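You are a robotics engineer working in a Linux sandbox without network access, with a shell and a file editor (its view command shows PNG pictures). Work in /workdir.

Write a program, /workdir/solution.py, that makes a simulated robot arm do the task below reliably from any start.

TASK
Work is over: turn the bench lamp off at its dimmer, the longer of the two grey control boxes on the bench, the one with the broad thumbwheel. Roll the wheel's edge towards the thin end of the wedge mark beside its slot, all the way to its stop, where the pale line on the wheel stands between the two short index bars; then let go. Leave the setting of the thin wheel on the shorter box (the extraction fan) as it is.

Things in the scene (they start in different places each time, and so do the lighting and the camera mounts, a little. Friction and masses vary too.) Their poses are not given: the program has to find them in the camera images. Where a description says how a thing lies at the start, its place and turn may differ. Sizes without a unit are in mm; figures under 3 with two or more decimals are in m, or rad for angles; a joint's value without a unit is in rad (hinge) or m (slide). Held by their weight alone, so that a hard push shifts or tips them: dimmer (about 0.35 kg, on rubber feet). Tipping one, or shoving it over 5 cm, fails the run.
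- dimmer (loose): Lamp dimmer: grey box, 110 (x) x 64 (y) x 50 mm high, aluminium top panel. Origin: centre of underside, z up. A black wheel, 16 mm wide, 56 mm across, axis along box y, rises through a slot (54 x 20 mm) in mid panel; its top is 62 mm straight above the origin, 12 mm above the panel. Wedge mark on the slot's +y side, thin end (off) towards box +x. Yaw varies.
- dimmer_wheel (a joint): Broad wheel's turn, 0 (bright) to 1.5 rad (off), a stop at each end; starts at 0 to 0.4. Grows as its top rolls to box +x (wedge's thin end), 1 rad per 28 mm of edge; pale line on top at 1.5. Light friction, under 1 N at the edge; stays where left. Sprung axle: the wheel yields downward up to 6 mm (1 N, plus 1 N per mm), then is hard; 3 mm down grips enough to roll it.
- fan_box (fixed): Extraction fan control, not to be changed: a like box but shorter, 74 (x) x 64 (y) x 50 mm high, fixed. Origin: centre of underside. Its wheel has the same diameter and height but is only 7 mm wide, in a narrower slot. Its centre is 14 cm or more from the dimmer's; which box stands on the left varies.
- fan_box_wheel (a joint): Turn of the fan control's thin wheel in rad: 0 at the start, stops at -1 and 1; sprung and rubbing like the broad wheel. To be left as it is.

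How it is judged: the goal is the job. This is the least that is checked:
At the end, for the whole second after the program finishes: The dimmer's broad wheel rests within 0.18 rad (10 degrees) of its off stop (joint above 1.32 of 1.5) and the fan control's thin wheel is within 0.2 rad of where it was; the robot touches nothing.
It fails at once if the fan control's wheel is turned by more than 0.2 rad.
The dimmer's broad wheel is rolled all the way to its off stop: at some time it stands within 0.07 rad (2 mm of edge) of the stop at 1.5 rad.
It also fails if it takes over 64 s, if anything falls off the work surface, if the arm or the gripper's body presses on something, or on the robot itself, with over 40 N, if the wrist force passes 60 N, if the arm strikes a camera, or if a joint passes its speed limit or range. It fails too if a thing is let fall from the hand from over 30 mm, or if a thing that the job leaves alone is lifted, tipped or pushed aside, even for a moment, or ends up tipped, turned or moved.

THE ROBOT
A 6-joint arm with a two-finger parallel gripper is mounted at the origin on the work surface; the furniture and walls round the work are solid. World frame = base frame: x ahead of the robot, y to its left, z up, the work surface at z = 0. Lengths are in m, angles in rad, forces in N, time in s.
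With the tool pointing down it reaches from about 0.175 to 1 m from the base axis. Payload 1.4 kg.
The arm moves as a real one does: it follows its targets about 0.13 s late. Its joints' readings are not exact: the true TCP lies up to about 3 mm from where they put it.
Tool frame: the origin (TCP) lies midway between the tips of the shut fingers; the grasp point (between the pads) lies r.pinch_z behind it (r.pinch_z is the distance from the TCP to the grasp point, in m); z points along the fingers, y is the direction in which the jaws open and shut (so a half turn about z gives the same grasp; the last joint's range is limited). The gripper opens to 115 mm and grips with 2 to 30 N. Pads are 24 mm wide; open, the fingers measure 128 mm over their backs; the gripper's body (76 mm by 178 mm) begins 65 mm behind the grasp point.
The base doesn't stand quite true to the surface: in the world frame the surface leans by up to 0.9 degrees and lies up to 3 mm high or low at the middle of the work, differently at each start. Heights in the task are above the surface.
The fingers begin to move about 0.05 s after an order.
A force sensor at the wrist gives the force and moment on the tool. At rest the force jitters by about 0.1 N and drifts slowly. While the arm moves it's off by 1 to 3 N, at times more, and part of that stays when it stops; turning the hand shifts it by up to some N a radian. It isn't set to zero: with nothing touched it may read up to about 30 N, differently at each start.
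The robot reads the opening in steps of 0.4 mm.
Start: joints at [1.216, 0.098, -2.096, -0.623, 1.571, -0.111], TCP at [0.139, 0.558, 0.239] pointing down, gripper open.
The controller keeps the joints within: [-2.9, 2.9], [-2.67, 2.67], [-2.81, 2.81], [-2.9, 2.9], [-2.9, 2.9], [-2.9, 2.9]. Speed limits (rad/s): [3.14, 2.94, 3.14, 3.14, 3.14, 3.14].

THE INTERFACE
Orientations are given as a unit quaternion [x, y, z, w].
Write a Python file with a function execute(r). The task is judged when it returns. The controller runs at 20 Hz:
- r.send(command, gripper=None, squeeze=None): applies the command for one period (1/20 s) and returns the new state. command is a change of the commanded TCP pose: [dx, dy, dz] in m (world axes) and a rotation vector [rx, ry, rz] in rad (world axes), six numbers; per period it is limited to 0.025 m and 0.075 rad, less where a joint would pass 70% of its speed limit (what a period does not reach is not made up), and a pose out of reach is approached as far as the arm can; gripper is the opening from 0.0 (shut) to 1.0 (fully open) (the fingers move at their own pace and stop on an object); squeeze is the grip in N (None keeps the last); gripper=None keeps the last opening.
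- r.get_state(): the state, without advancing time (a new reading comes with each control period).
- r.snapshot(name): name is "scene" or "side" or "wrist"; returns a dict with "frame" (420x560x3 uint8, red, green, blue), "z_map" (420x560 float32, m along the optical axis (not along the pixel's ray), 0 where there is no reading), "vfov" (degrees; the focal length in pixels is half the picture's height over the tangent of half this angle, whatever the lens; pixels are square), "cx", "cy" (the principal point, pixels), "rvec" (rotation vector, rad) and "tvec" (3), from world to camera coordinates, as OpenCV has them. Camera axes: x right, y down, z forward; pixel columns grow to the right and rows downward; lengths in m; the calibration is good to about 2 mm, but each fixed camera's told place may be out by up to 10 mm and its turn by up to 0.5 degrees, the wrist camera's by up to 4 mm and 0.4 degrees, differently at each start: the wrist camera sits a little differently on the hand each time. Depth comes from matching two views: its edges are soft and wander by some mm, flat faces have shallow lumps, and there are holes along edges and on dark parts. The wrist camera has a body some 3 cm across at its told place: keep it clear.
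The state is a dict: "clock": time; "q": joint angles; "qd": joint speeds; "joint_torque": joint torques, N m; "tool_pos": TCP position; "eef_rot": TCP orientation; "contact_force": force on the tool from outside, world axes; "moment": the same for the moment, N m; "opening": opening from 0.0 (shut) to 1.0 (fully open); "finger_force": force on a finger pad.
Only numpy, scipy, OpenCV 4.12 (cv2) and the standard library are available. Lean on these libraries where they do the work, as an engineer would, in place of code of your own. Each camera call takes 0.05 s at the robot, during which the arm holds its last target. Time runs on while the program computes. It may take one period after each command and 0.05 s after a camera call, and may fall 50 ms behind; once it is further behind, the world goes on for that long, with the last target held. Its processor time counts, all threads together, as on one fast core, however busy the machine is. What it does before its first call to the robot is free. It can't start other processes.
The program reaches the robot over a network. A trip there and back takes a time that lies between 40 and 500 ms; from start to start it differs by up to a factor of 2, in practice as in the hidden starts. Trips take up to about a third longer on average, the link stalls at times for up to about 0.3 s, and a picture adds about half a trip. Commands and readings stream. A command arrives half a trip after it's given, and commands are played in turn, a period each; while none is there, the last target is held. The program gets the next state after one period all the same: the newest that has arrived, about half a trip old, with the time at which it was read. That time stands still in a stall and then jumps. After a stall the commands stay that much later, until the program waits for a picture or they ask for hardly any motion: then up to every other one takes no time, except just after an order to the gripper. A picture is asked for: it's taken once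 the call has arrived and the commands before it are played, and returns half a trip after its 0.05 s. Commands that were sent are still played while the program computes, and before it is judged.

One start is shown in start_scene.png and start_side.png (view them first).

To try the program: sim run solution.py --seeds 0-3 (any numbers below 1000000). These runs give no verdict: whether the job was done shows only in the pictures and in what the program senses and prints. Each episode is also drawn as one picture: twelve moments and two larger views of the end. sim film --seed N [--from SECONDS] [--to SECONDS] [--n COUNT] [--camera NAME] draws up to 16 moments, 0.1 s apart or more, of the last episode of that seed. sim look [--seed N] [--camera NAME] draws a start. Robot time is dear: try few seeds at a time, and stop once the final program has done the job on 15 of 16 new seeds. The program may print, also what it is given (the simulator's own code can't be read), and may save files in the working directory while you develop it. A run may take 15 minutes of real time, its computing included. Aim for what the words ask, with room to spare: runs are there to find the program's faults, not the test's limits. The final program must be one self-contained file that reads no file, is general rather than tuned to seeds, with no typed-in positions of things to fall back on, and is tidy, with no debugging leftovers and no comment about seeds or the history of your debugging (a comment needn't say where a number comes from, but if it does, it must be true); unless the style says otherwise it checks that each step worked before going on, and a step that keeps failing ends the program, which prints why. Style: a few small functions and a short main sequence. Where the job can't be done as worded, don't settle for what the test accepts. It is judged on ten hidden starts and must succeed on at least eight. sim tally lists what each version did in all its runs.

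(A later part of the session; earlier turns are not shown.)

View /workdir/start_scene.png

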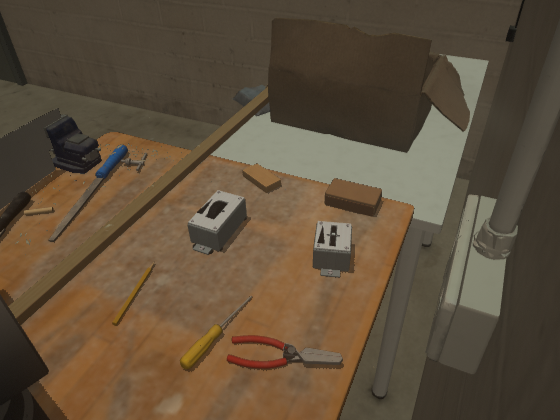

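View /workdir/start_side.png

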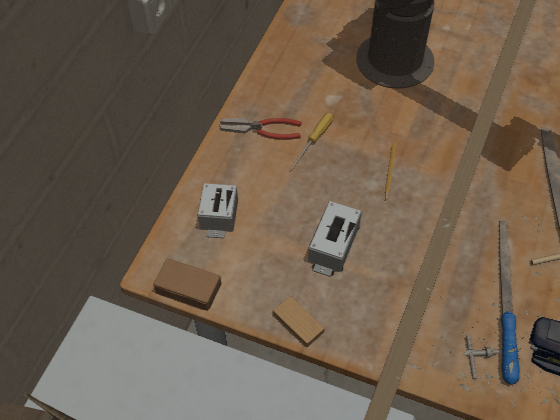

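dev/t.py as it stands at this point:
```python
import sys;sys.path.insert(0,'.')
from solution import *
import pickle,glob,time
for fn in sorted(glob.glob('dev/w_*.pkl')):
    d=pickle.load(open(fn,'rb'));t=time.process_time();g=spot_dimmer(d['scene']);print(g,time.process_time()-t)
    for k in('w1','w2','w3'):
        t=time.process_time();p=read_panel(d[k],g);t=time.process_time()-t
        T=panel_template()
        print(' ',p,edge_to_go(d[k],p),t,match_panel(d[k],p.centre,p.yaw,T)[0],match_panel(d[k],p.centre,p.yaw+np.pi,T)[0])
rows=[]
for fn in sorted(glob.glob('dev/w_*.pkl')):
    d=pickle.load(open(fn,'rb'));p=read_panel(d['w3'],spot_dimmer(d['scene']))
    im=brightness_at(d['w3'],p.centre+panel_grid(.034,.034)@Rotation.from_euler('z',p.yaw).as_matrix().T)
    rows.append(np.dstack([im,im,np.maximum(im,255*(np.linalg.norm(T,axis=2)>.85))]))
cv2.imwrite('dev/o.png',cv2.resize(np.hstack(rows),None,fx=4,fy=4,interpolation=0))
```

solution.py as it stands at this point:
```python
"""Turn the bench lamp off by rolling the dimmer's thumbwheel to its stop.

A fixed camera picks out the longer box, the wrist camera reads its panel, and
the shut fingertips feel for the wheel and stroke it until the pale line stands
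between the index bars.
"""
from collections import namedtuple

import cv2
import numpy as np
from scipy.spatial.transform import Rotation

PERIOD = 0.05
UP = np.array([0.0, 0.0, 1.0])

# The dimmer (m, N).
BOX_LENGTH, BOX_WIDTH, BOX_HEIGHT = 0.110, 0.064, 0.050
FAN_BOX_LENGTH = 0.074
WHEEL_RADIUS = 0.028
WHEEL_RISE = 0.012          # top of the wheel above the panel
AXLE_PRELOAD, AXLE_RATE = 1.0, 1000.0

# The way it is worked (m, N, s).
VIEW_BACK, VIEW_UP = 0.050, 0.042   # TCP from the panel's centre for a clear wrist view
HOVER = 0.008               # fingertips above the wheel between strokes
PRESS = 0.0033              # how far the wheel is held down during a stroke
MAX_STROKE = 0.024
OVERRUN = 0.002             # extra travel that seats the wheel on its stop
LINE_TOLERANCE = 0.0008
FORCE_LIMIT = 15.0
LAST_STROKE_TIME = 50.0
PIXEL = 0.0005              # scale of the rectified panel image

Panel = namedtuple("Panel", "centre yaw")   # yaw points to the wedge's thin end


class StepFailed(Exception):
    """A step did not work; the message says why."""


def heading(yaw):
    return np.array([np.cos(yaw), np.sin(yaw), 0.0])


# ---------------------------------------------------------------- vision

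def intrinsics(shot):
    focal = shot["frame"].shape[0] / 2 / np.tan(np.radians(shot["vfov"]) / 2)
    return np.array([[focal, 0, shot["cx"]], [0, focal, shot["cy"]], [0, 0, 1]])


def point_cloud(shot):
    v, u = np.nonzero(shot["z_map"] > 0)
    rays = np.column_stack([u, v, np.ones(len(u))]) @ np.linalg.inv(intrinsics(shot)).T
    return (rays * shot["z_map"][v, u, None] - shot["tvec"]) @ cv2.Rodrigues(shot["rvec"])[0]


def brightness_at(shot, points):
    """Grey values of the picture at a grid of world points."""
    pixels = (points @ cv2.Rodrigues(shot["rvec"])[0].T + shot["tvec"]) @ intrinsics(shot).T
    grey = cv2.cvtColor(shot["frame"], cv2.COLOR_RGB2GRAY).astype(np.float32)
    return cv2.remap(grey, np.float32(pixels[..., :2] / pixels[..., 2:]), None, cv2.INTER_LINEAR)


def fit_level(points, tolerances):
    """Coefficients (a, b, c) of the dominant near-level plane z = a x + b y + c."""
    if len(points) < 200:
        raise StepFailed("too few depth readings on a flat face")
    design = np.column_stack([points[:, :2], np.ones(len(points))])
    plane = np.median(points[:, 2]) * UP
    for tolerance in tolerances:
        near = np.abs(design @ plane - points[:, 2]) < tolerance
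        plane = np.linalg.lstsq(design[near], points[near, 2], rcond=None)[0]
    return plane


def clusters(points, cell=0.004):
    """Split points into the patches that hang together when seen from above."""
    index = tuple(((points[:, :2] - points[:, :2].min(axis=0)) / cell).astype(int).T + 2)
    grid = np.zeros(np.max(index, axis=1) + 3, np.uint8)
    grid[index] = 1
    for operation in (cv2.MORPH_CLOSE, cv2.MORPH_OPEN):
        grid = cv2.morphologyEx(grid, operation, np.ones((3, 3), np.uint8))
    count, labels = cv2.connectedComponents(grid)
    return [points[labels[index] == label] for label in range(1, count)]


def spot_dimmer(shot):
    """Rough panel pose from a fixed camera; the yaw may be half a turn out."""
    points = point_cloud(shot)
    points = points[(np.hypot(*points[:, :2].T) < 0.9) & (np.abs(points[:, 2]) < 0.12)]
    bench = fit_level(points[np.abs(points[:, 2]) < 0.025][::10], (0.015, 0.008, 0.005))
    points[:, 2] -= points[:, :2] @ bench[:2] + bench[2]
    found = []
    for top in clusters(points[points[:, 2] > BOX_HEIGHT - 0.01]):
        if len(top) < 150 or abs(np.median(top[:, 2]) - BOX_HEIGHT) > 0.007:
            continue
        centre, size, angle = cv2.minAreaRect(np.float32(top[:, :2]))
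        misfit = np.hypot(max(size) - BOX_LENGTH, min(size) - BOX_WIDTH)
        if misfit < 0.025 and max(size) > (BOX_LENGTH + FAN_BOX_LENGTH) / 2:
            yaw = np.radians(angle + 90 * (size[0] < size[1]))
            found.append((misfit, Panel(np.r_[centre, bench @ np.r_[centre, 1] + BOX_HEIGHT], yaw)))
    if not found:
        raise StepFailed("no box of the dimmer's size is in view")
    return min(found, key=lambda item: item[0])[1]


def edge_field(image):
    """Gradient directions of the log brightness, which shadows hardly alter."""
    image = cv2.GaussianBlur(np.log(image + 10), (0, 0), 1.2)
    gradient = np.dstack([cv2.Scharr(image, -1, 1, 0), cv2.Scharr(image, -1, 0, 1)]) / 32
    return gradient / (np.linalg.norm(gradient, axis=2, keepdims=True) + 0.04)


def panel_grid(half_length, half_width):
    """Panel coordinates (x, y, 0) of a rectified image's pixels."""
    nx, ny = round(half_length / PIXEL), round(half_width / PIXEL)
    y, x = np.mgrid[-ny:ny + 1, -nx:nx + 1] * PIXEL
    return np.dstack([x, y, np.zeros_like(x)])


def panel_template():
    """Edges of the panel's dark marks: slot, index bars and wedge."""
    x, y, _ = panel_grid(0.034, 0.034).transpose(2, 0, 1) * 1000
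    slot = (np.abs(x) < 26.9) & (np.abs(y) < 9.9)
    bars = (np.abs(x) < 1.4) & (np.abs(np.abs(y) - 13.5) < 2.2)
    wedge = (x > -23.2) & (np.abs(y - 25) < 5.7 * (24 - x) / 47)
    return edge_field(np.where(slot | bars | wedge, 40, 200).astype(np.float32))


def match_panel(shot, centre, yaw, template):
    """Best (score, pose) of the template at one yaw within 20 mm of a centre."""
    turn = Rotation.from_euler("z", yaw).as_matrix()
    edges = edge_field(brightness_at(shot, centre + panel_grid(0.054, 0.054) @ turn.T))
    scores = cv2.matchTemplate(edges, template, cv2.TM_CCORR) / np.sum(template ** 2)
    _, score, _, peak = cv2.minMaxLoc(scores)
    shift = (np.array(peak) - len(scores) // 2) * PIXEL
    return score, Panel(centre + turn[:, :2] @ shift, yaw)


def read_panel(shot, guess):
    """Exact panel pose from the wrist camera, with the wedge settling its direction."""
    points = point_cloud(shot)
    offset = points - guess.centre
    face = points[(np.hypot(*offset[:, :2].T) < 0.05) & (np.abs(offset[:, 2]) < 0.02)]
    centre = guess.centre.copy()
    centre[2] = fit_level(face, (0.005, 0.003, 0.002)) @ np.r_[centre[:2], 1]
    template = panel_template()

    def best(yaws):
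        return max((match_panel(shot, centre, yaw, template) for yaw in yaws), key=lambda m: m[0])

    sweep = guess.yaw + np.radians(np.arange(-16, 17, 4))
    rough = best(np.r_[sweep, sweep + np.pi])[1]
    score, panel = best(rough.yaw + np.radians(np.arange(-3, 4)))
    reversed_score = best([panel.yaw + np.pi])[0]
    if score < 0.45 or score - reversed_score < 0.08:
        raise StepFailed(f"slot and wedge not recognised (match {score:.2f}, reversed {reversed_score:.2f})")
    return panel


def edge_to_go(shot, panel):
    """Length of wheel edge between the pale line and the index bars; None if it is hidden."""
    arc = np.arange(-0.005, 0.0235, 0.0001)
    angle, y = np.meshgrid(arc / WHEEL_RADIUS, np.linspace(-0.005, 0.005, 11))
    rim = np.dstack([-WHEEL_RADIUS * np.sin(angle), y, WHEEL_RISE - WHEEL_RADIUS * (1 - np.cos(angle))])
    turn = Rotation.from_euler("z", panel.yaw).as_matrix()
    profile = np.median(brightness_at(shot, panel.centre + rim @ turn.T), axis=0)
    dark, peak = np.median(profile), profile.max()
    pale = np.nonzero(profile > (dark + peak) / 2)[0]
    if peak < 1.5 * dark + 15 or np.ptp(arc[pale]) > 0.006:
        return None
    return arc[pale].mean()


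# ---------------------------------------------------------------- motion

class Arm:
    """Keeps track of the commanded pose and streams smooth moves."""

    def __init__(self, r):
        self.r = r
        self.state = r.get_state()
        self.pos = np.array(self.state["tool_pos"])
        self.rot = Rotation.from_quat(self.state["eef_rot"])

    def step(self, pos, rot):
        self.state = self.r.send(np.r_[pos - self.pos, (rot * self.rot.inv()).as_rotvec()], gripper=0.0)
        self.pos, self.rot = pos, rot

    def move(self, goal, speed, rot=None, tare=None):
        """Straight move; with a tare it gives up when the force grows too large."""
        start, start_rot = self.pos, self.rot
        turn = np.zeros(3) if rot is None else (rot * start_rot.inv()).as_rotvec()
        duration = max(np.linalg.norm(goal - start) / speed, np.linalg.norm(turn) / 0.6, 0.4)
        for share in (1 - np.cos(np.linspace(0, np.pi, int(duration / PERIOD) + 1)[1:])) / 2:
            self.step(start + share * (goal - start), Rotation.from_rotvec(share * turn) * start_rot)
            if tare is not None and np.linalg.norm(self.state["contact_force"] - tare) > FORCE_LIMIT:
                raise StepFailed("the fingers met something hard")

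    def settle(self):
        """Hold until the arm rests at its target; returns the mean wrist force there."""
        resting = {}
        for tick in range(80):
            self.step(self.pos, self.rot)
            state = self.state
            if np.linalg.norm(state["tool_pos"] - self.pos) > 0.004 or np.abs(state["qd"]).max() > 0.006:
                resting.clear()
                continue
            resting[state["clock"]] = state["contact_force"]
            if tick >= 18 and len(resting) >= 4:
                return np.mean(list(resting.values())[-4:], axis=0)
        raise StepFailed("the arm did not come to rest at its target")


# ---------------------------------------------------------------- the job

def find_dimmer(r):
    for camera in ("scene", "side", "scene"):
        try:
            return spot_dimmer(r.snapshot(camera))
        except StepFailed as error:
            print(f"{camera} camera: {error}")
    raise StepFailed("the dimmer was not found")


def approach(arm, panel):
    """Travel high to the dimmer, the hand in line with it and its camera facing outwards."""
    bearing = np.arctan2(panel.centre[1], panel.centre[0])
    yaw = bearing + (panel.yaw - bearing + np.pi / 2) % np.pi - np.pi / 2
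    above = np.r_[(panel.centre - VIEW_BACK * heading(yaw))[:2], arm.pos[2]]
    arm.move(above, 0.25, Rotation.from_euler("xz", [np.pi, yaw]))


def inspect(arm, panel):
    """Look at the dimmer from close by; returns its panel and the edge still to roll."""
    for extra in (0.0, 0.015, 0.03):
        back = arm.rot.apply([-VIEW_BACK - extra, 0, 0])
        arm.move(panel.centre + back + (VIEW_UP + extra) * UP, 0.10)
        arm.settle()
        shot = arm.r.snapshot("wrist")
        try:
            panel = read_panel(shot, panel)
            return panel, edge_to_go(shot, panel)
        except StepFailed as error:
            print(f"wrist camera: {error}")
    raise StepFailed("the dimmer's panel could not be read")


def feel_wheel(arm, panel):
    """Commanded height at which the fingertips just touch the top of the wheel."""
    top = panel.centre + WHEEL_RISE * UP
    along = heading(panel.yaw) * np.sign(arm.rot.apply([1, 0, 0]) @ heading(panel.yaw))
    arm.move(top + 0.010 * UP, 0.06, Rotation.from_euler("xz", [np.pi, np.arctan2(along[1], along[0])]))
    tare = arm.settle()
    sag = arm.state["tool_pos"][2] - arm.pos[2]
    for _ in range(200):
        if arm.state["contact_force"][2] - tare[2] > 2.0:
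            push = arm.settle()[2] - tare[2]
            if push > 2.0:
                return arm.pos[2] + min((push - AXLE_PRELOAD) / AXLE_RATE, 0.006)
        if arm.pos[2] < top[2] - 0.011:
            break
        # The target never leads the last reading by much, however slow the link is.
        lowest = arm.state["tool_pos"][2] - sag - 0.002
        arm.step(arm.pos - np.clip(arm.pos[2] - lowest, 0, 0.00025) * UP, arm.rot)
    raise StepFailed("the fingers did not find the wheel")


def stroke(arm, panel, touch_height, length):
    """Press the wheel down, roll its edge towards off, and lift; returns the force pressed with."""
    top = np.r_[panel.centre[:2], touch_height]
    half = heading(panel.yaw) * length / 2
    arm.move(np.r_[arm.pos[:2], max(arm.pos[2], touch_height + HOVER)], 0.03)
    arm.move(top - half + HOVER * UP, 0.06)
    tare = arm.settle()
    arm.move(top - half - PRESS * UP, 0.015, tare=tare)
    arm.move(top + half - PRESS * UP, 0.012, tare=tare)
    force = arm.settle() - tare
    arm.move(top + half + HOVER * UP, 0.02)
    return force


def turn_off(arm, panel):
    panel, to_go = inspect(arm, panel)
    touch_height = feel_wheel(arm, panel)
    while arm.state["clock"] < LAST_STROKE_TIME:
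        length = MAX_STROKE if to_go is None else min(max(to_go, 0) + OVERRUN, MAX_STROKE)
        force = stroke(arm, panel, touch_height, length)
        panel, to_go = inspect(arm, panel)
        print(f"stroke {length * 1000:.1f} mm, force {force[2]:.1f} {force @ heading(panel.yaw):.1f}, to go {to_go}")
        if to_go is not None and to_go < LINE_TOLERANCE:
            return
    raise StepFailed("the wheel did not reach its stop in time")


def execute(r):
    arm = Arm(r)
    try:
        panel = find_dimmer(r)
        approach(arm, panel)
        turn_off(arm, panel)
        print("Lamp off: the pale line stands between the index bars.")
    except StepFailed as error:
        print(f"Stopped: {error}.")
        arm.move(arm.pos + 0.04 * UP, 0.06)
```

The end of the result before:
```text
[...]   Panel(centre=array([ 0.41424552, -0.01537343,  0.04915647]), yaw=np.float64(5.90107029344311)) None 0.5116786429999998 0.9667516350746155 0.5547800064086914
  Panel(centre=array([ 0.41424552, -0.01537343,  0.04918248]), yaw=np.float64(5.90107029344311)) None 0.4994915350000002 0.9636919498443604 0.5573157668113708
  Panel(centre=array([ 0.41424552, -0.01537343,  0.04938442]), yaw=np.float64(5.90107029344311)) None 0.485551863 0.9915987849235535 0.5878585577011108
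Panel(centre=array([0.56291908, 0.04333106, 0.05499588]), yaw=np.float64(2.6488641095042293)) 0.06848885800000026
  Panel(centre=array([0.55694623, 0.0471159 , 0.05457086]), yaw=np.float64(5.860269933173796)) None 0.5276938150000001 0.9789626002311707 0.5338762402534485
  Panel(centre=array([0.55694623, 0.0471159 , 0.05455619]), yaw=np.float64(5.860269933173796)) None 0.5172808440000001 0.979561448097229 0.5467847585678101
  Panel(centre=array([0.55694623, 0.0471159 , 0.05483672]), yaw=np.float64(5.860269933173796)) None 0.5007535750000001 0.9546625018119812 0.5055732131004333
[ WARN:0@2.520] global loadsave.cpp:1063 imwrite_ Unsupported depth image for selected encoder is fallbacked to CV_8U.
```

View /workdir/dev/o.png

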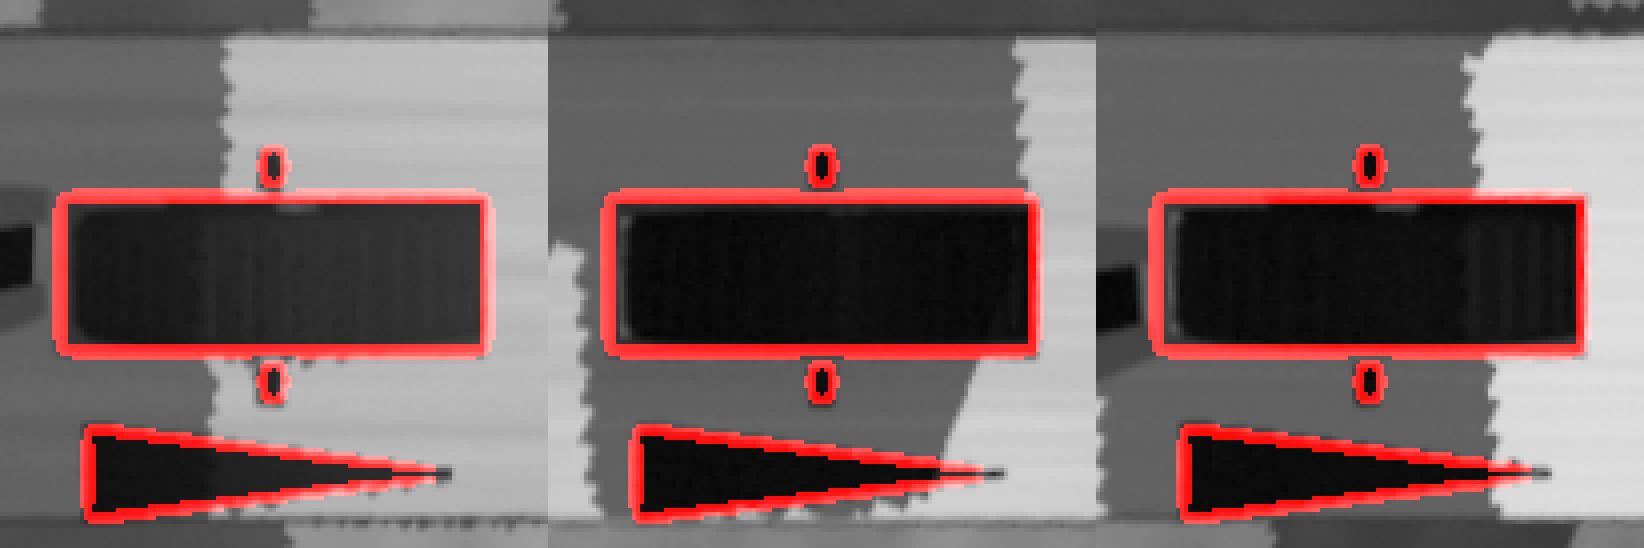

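```bash
cd /workdir; cat solution.py dev/wrap.py > dev/run.py; sim run dev/run.py --seeds 0-1
cat > dev/plot.py <<'E'
import sys;sys.path.insert(0,'.')
from solution import *
import pickle
rows=[]
for tag in sys.argv[1:]:
    d=pickle.load(open('dev/r_%s.pkl'%tag,'rb'));L=d['log']
    p=spot_dimmer(d['shots'][0][2]);ims=[]
    for n,i,s in d['shots']:
        if n!='wrist':continue
        p=read_panel(s,p);print(tag,np.round(p.centre*1000,1),round(np.degrees(p.yaw)%360,1),edge_to_go(s,p))
        ims.append(brightness_at(s,p.centre+panel_grid(.034,.034)@Rotation.from_euler('z',p.yaw).as_matrix().T))
    im=np.full((420,1500,3),255,np.uint8);i0=d['shots'][1][1];L=L[i0:];t=(L[:,0]-L[0,0]);t=t/t[-1]*1480+10
    e=heading(p.yaw);F=L[:,7:10]-L[0,7:10]
    for k in range(-10,11):cv2.line(im,(0,210-k*20),(1500,210-k*20),(0,0,0) if k==0 else (225,225,225))
    for s in range(int(L[0,0])+1,int(L[-1,0])+1):cv2.putText(im,str(s),(int(np.interp(s,L[:,0],t)),415),0,.35,(0,0,0))
    for y,c in[(F[:,2],(0,0,255)),(F@e,(0,160,0)),((L[:,6]-p.centre[2]-.012)*1000,(255,0,0)),((L[:,3]-p.centre[2]-.012)*1000,(255,200,150)),((L[:,4:7]-p.centre)@e*500,(200,0,200))]:
        cv2.polylines(im,[np.c_[t,210-y*20].astype(np.int32)],False,c,1,cv2.LINE_AA)
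    strip=np.zeros((274,1500,3),np.uint8);h=cv2.resize(np.hstack(ims),None,fx=2,fy=2)[:,:1500];strip[:,:h.shape[1]]=h[...,None]
    rows+=[im,strip]
cv2.imwrite('dev/o.png',np.vstack(rows))
E
python3 dev/plot.py 84242 24609
```

View /workdir/dev/o.png

```text
seed 0: ran (31.53 s, 0.43 s of it while the program computed)
  peaks (forces smoothed over 0.04 s; joint_speed as a share of its limit): {'wrist_N': 5.51, 'joint_speed': 0.23}
  printed:
    stroke 24.0 mm, force 4.4 -0.7, to go 0.008300000000000035
    stroke 10.3 mm, force 4.2 -3.2, to go -4.999999999998712e-05
    Lamp off: the pale line stands between the index bars.
    tag 84242
seed 1: ran (32.5 s, 0.41 s of it while the program computed)
  peaks (forces smoothed over 0.04 s; joint_speed as a share of its limit): {'wrist_N': 5.21, 'joint_speed': 0.41}
  printed:
    stroke 24.0 mm, force 4.3 -0.4, to go 0.01785000000000006
    stroke 19.9 mm, force 4.5 -2.6, to go -9.999999999998728e-05
    Lamp off: the pale line stands between the index bars.
    tag 24609
seed 0 drawn, picture: /workdir/pics/film_9_0.png
seed 1 drawn, picture: /workdir/pics/film_9_1.png
2 run
84242 [556.9  47.1  54.7] 335.8 None
84242 [556.5  46.2  54.7] 335.8 0.008300000000000035
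84242 [558.4  45.4  54.7] 335.8 -4.999999999998712e-05
24609 [ 424.2 -164.5   53.2] 34.7 None
24609 [ 424.2 -164.5   53.4] 34.7 0.01785000000000006
24609 [ 426.  -162.7   53.4] 33.7 -9.999999999998728e-05
```

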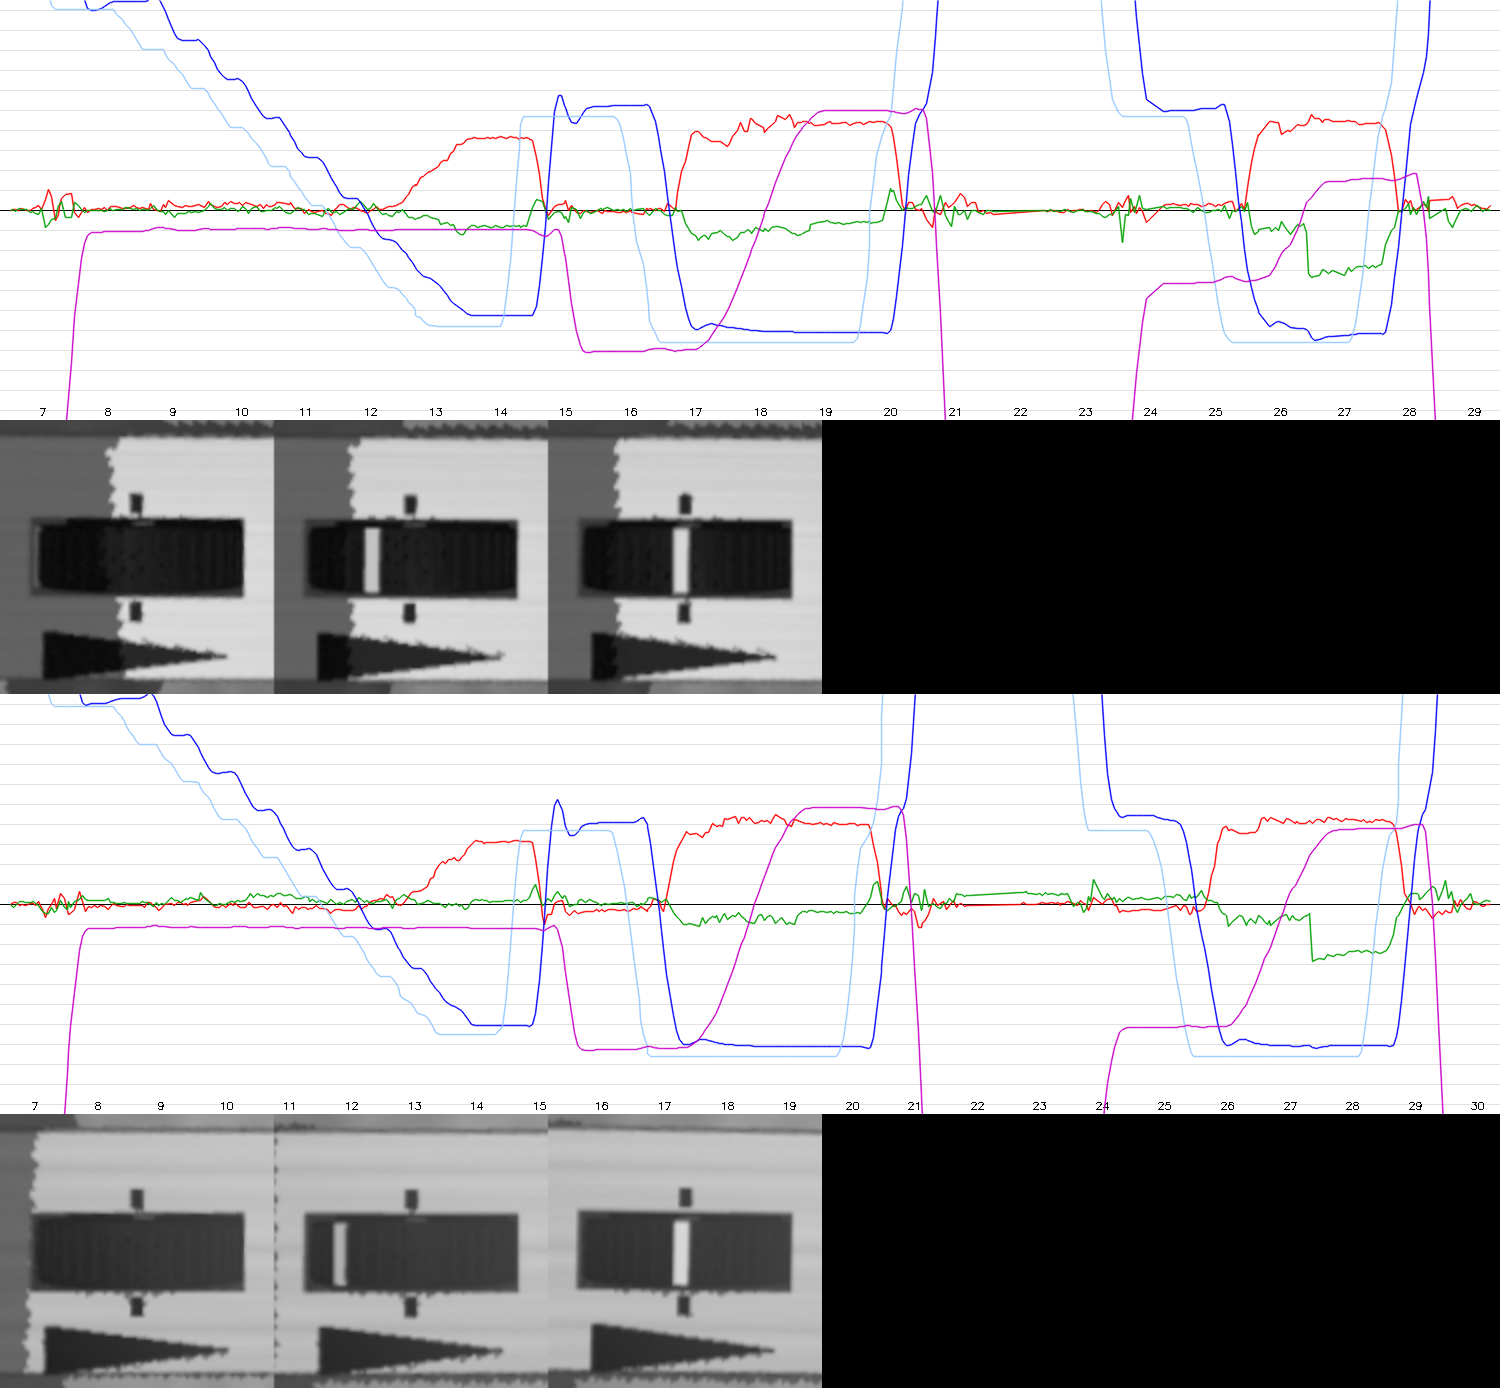

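```bash
cd /workdir; cat > dev/edit.py <<'E'
s=open('solution.py').read()
def rep(a,b):
    global s
    assert s.count(a)==1,a
    s=s.replace(a,b)
rep("from scipy.spatial","from scipy.ndimage import white_tophat\nfrom scipy.spatial")
rep("AXLE_PRELOAD, AXLE_RATE = 1.0, 1000.0","AXLE_PRELOAD, AXLE_RATE, AXLE_TRAVEL = 1.0, 1000.0, 0.006")
rep("PRESS = 0.0033 ","PRESS = 0.0035 ")
rep("OVERRUN = 0.002 ","OVERRUN = 0.001 ")
rep("LINE_TOLERANCE = 0.0008\n","LINE_TOLERANCE = 0.0006\nMAX_BOX_SHIFT = 0.010\nTOUCH_FORCE = 2.0\n")
rep("LAST_STROKE_TIME = 50.0","LAST_STROKE_TIME = 46.0")
rep('''    return np.array([np.cos(yaw), np.sin(yaw), 0.0])
''','''    return np.array([np.cos(yaw), np.sin(yaw), 0.0])


def in_line(yaw, near):
    """The angle parallel to yaw, either way round, that lies closest to near."""
    return near + (yaw - near + np.pi / 2) % np.pi - np.pi / 2
''')
rep('''    dark, peak = np.median(profile), profile.max()
    pale = np.nonzero(profile > (dark + peak) / 2)[0]
    if peak < 1.5 * dark + 15 or np.ptp(arc[pale]) > 0.006:
        return None
    return arc[pale].mean()
''','''    ridge = white_tophat(np.log(profile + 10), size=71)
    pale = arc[ridge > ridge.max() / 2]
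    if ridge.max() < 0.4 or not 0.0015 < np.ptp(pale) < 0.006:
        return None
    return pale.mean()
''')
rep("np.arange(-0.005, 0.0235, 0.0001)","np.arange(-0.008, 0.024, 0.0001)")
s=s[:s.index("class Arm:")]+'''class Arm:
    """Streams smooth moves of the shut, downward-pointing hand and tracks its commanded pose."""

    def __init__(self, r):
        self.r = r
        self.state = r.get_state()
        self.pos = np.array(self.state["tool_pos"])
        x_axis = Rotation.from_quat(self.state["eef_rot"]).apply([1, 0, 0])
        self.yaw = np.arctan2(x_axis[1], x_axis[0])

    def step(self, shift=(0.0, 0.0, 0.0), turn=0.0):
        self.state = self.r.send(np.r_[shift, turn * UP], gripper=0.0)
        self.pos, self.yaw = self.pos + shift, self.yaw + turn

    def move(self, goal, speed, yaw=None, tare=None):
        """Straight move; with a tare it gives up when the force grows too large."""
        shift, turn = goal - self.pos, 0.0 if yaw is None else yaw - self.yaw
        duration = max(np.linalg.norm(shift) / speed, abs(turn) / 0.6, 0.4)
        for share in -np.diff(np.cos(np.linspace(0, np.pi, int(duration / PERIOD) + 1))) / 2:
            self.step(share * shift, share * turn)
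            if tare is not None and np.linalg.norm(self.state["contact_force"] - tare) > FORCE_LIMIT:
                raise StepFailed("the fingers met something hard")

    def settle(self):
        """Hold until the arm rests at its target; returns the mean wrist force there."""
        resting = {}
        for tick in range(80):
            self.step()
            state = self.state
            if np.linalg.norm(state["tool_pos"] - self.pos) > 0.004 or np.abs(state["qd"]).max() > 0.006:
                resting.clear()
                continue
            resting[state["clock"]] = state["contact_force"]
            if tick >= 18 and len(resting) >= 4:
                return np.mean(list(resting.values())[-4:], axis=0)
        raise StepFailed("the arm did not come to rest at its target")


# ---------------------------------------------------------------- the job

def find_dimmer(r):
    for camera in ("scene", "side", "scene"):
        try:
            return spot_dimmer(r.snapshot(camera))
        except StepFailed as error:
            print(f"{camera} camera: {error}")
    raise StepFailed("the dimmer was not found")


def approach(arm, panel):
    """Travel high to the dimmer, the hand in line with it and its camera facing outwards."""
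    yaw = in_line(panel.yaw, np.arctan2(panel.centre[1], panel.centre[0]))
    above = panel.centre - VIEW_BACK * heading(yaw)
    arm.move(np.r_[above[:2], arm.pos[2]], 0.25, yaw)


def inspect(arm, panel):
    """Look at the dimmer from close by; returns its panel and the edge still to roll."""
    for extra in (0.0, 0.015, 0.03):
        arm.move(panel.centre - (VIEW_BACK + extra) * heading(arm.yaw) + (VIEW_UP + extra) * UP, 0.10)
        arm.settle()
        shot = arm.r.snapshot("wrist")
        try:
            panel = read_panel(shot, panel)
            return panel, edge_to_go(shot, panel)
        except StepFailed as error:
            print(f"wrist camera: {error}")
    raise StepFailed("the dimmer's panel could not be read")


def touch_height(arm, push):
    """Commanded height of first touch, from the force with which the wheel pushes back now."""
    return arm.pos[2] + np.clip((push - AXLE_PRELOAD) / AXLE_RATE, 0, AXLE_TRAVEL)


def feel_wheel(arm, panel):
    """Lower the fingertips onto the wheel; returns the height at which they touch it."""
    top = panel.centre + WHEEL_RISE * UP
    arm.move(top + HOVER * UP, 0.06, in_line(panel.yaw, arm.yaw))
    tare = arm.settle()
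    bias = arm.state["tool_pos"][2] - arm.pos[2]
    deadline = arm.state["clock"] + 15
    while arm.pos[2] > top[2] - 0.014 and arm.state["clock"] < deadline:
        # The target leads the last reading by 2 mm at most, however slow the link is.
        lowest = arm.state["tool_pos"][2] - bias - 0.002
        arm.step(-np.clip(arm.pos[2] - lowest, 0, 0.00025) * UP)
        if arm.state["contact_force"][2] - tare[2] > TOUCH_FORCE:
            push = arm.settle()[2] - tare[2]
            if push > FORCE_LIMIT:
                raise StepFailed("the fingers met something hard instead of the sprung wheel")
            if push > TOUCH_FORCE:
                return touch_height(arm, push)
    raise StepFailed("the fingers did not find the wheel")


def stroke(arm, panel, height, length):
    """Press the wheel down, roll its edge towards off and lift; returns the touch height felt."""
    top = np.r_[panel.centre[:2], height]
    half = heading(panel.yaw) * length / 2
    arm.move(np.r_[arm.pos[:2], max(arm.pos[2], height + HOVER)], 0.03)
    arm.move(top - half + HOVER * UP, 0.06)
    tare = arm.settle()
    arm.move(top - half - PRESS * UP, 0.015, tare=tare)
    arm.move(top + half - PRESS * UP, 0.012, tare=tare)
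    height = touch_height(arm, arm.settle()[2] - tare[2])
    arm.move(top + half + HOVER * UP, 0.02)
    return height


def roll_to_stop(arm, panel, to_go, height):
    """Stroke and look by turns until the pale line stands between the index bars."""
    origin = panel.centre
    while to_go is None or to_go > LINE_TOLERANCE:
        if np.linalg.norm(panel.centre - origin) > MAX_BOX_SHIFT:
            raise StepFailed("the strokes are shifting the box")
        if arm.state["clock"] > LAST_STROKE_TIME:
            raise StepFailed("the wheel did not reach its stop in time")
        length = MAX_STROKE if to_go is None else min(to_go + OVERRUN, MAX_STROKE)
        height = stroke(arm, panel, height, length)
        panel, to_go = inspect(arm, panel)
        line = "not in view" if to_go is None else f"{to_go * 1000:.1f} mm from the index bars"
        print(f"Stroked {length * 1000:.1f} mm; pale line {line}.")


def execute(r):
    arm = Arm(r)
    try:
        panel = find_dimmer(r)
        approach(arm, panel)
        panel, to_go = inspect(arm, panel)
        height = feel_wheel(arm, panel)
        roll_to_stop(arm, panel, to_go, height)
        print("The dimmer is off.")
    except StepFailed as error:
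        print(f"Stopped: {error}.")
        arm.move(arm.pos + 0.04 * UP, 0.06)
'''
open('solution.py','w').write(s)
E
python3 dev/edit.py; python3 dev/plot.py 84242 24609; python3 dev/t.py 2>/dev/null| cut -c1-150; rm dev/r_*; cat solution.py dev/wrap.py > dev/run.py; sim run dev/run.py --seeds 2-5
```

```text
84242 [556.9  47.1  54.7] 335.8 None
84242 [556.5  46.2  54.7] 335.8 0.008199999999999902
84242 [558.4  45.4  54.7] 335.8 -4.85722573273506e-17
24609 [ 424.2 -164.5   53.2] 34.7 None
24609 [ 424.2 -164.5   53.4] 34.7 0.01784999999999984
24609 [ 426.  -162.7   53.4] 33.7 -0.00015000000000004766
Panel(centre=array([ 0.43325013, -0.16612053,  0.04892304]), yaw=np.float64(0.6413409889742826)) 0.09444184200000005
  Panel(centre=array([ 0.42391958, -0.16407335,  0.0533085 ]), yaw=np.float64(0.6064344039343961)) None 0.506928349 0.9339407086372375 0.5421276688575
  Panel(centre=array([ 0.42391958, -0.16407335,  0.05329347]), yaw=np.float64(0.6064344039343961)) None 0.5046402419999998 0.9346564412117004 0.543820
  Panel(centre=array([ 0.4246154 , -0.16419922,  0.05327118]), yaw=np.float64(0.6064344039343961)) None 0.504428208 0.940692126750946 0.52147167921066
Panel(centre=array([ 0.41676465, -0.00776396,  0.04654725]), yaw=np.float64(2.7071177622934868)) 0.06503282000000032
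  Panel(centre=array([ 0.41424552, -0.01537343,  0.04915647]), yaw=np.float64(5.90107029344311)) None 0.5274509310000002 0.9667516350746155 0.55478000
  Panel(centre=array([ 0.41424552, -0.01537343,  0.04918248]), yaw=np.float64(5.90107029344311)) None 0.528794483 0.9636919498443604 0.557315766811370
  Panel(centre=array([ 0.41424552, -0.01537343,  0.04938442]), yaw=np.float64(5.90107029344311)) None 0.5152018189999996 0.9915987849235535 0.58785855
Panel(centre=array([0.56291908, 0.04333106, 0.05499588]), yaw=np.float64(2.6488641095042293)) 0.06549891099999972
  Panel(centre=array([0.55694623, 0.0471159 , 0.05457086]), yaw=np.float64(5.860269933173796)) None 0.5214450209999999 0.9789626002311707 0.5338762402
  Panel(centre=array([0.55694623, 0.0471159 , 0.05455619]), yaw=np.float64(5.860269933173796)) None 0.5084590120000003 0.979561448097229 0.54678475856
  Panel(centre=array([0.55694623, 0.0471159 , 0.05483672]), yaw=np.float64(5.860269933173796)) None 0.5007840640000003 0.9546625018119812 0.5055732131
seed 2: ran (30.76 s, 0.37 s of it while the program computed)
  peaks (forces smoothed over 0.04 s; joint_speed as a share of its limit): {'wrist_N': 5.72, 'joint_speed': 0.28}
  printed:
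    Stroked 24.0 mm; pale line 11.7 mm from the index bars.
    Stroked 12.7 mm; pale line -0.2 mm from the index bars.
    The dimmer is off.
    tag 6288
seed 3: ran (33.77 s, 0.41 s of it while the program computed)
  peaks (forces smoothed over 0.04 s; joint_speed as a share of its limit): {'wrist_N': 6.3, 'joint_speed': 0.38}
  printed:
    Stroked 24.0 mm; pale line 18.1 mm from the index bars.
    Stroked 19.1 mm; pale line 0.3 mm from the index bars.
    The dimmer is off.
    tag 76723
seed 4: ran (32.73 s, 0.41 s of it while the program computed)
  peaks (forces smoothed over 0.04 s; joint_speed as a share of its limit): {'wrist_N': 6.03, 'joint_speed': 0.3}
  printed:
    Stroked 24.0 mm; pale line 13.4 mm from the index bars.
    Stroked 14.4 mm; pale line -0.2 mm from the index bars.
    The dimmer is off.
    tag 190493
seed 5: ran (29.72 s, 0.38 s of it while the program computed)
  peaks (forces smoothed over 0.04 s; joint_speed as a share of its limit): {'wrist_N': 7.05, 'joint_speed': 0.42}
  printed:
    Stroked 24.0 mm; pale line 7.8 mm from the index bars.
    Stroked 8.8 mm; pale line -0.2 mm from the index bars.
    The dimmer is off.
    tag 37806
seed 2 drawn, picture: /workdir/pics/film_13_2.png
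seed 3 drawn, picture: /workdir/pics/film_13_3.png
seed 4 drawn, picture: /workdir/pics/film_13_4.png
seed 5 drawn, picture: /workdir/pics/film_13_5.png
4 run
```

```bash
cd /workdir; python3 dev/plot.py 6288 190493; python3 dev/plot.py 76723 37806
```

View /workdir/dev/o.png

View /workdir/pics/film_13_5.png

```text
6288 [414.2 -15.4  49.2] 338.1 None
6288 [414.1 -15.8  49.1] 338.1 0.011699999999999884
6288 [414.8 -16.7  49.1] 338.1 -0.00015000000000004766
190493 [514.2  32.   50.3] 4.1 None
190493 [514.2  32.   50.3] 4.1 0.013399999999999872
190493 [514.7  32.   50.3] 4.1 -0.00020000000000004736
76723 [ 484.2 -191.3   48.9] 2.7 None
76723 [ 484.2 -191.3   48.9] 2.7 0.01809999999999984
76723 [ 486.2 -191.7   48.9] 2.7 0.0002999999999999496
37806 [ 411.  -206.4   44.9] 330.1 None
37806 [ 411.2 -207.1   44.9] 330.1 0.007849999999999906
37806 [ 411.2 -207.1   44.9] 330.1 -0.00020000000000004736
```

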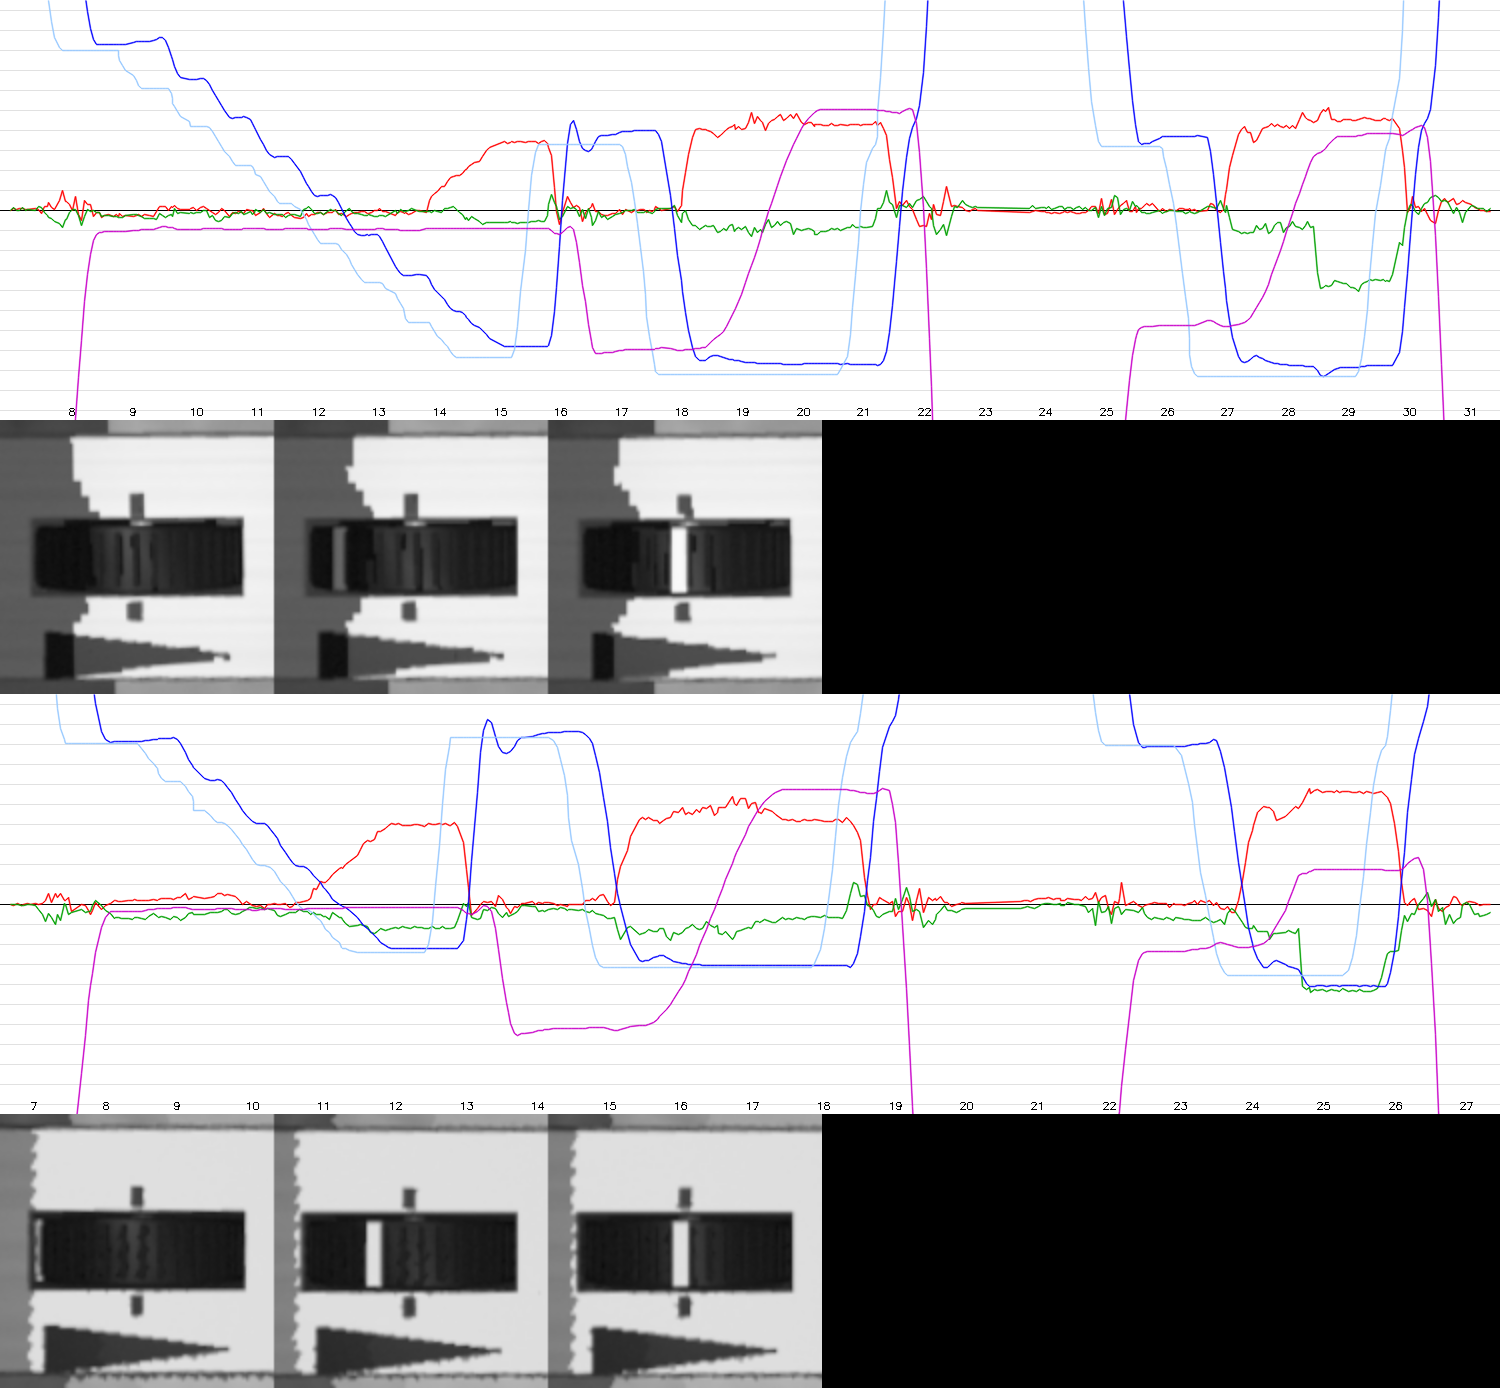

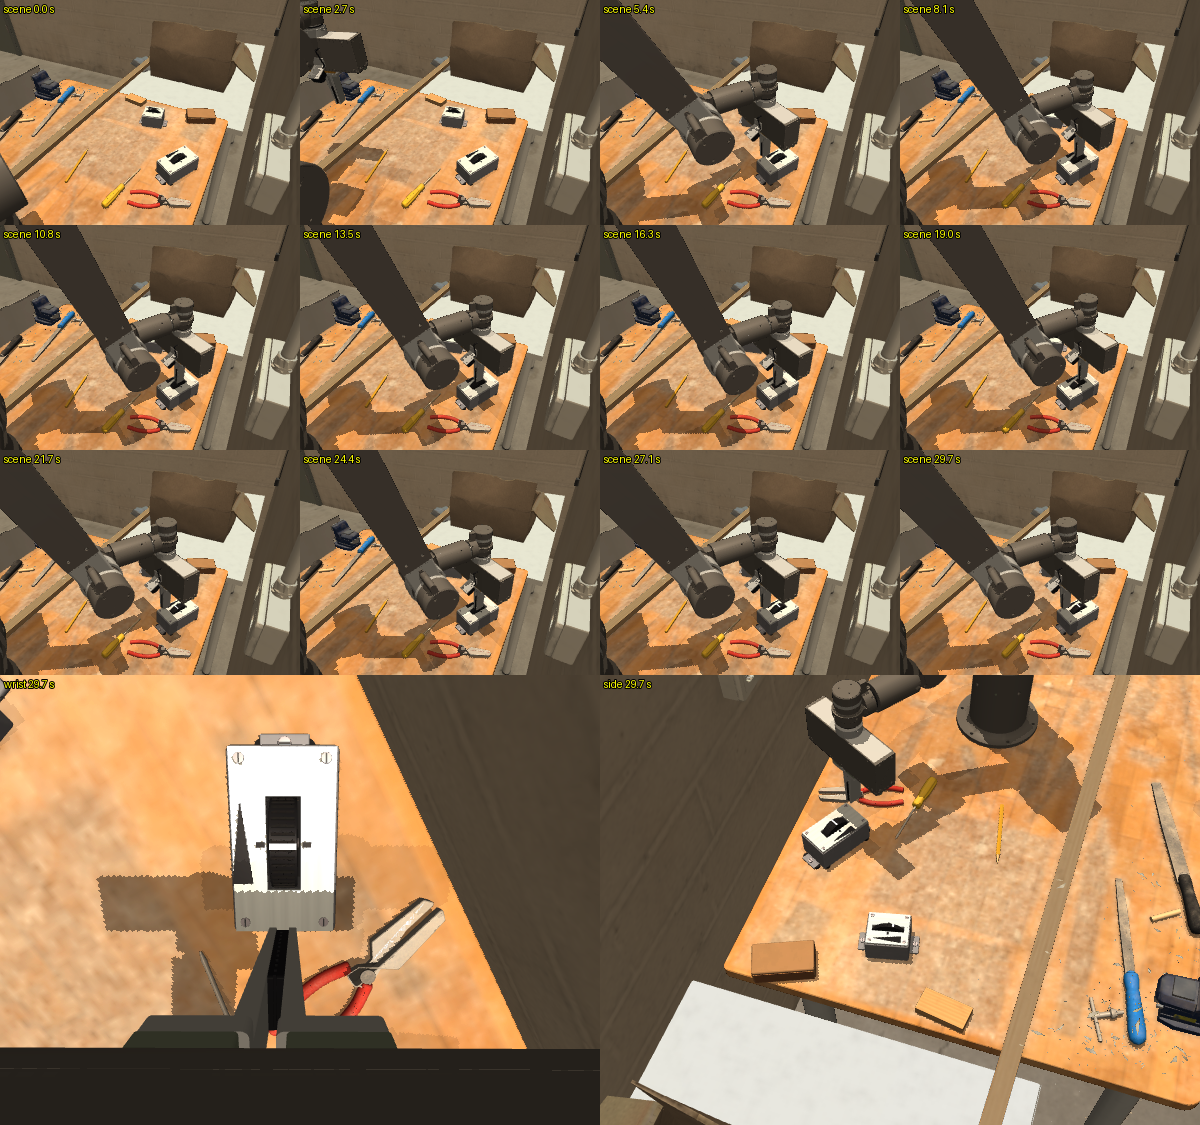

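```bash
cd /workdir; cat > dev/ridge.py <<'E'
import sys;sys.path.insert(0,'.')
from solution import *
from scipy.ndimage import grey_opening
import pickle,glob
for fn in sorted(glob.glob('dev/r_*.pkl')):
    d=pickle.load(open(fn,'rb'));panel=spot_dimmer(d['shots'][0][2])
    for n,i,shot in d['shots']:
        if n!='wrist':continue
        panel=read_panel(shot,panel)
        arc = np.arange(-0.008, 0.024, 0.0001)
        angle, y = np.meshgrid(arc / WHEEL_RADIUS, np.linspace(-0.005, 0.005, 11))
        rim = np.dstack([-WHEEL_RADIUS * np.sin(angle), y, WHEEL_RISE - WHEEL_RADIUS * (1 - np.cos(angle))])
        B=brightness_at(shot, panel.centre + rim @ Rotation.from_euler("z", panel.yaw).as_matrix().T)
        o=[]
        for pr in(np.median(B,0),grey_opening(np.percentile(B,20,axis=0),size=21)):
            rg=white_tophat(np.log(pr+10),size=71);k=rg.argmax()
            o.append('%.2f @%5.1f (grey %3d) next %.2f'%(rg[k],arc[k]*1e3,pr[k],rg[abs(arc-arc[k])>.0045].max()))
        print(fn[4:].ljust(14),' | '.join(o))
E
python3 dev/ridge.py
```

```text
r_190493.pkl   0.10 @ -3.3 (grey  42) next 0.06 | 0.10 @ -4.7 (grey  39) next 0.03
r_190493.pkl   1.38 @ 13.1 (grey 164) next 0.10 | 1.37 @ 12.2 (grey 158) next 0.05
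r_190493.pkl   1.35 @  0.5 (grey 174) next 0.08 | 1.35 @ -1.2 (grey 168) next 0.06
r_37806.pkl    0.48 @ -0.2 (grey  61) next 0.33 | 0.25 @ -1.4 (grey  45) next 0.12
r_37806.pkl    1.74 @  8.7 (grey 222) next 0.34 | 1.76 @  6.9 (grey 219) next 0.25
r_37806.pkl    1.65 @ -1.5 (grey 223) next 0.23 | 1.67 @ -1.5 (grey 222) next 0.12
r_6288.pkl     0.19 @ -4.6 (grey  32) next 0.18 | 0.12 @ 22.8 (grey   9) next 0.09
r_6288.pkl     1.74 @ 11.1 (grey 101) next 0.23 | 1.78 @ 10.6 (grey  99) next 0.17
r_6288.pkl     1.81 @ -0.3 (grey 220) next 0.21 | 1.81 @ -1.0 (grey 213) next 0.11
r_76723.pkl    0.69 @  1.3 (grey  73) next 0.49 | 0.49 @  4.1 (grey  45) next 0.36
r_76723.pkl    1.48 @ 18.0 (grey 101) next 0.56 | 1.45 @ 17.0 (grey  95) next 0.58
r_76723.pkl    1.71 @ -0.4 (grey 249) next 0.51 | 1.93 @ -0.5 (grey 245) next 0.43
```

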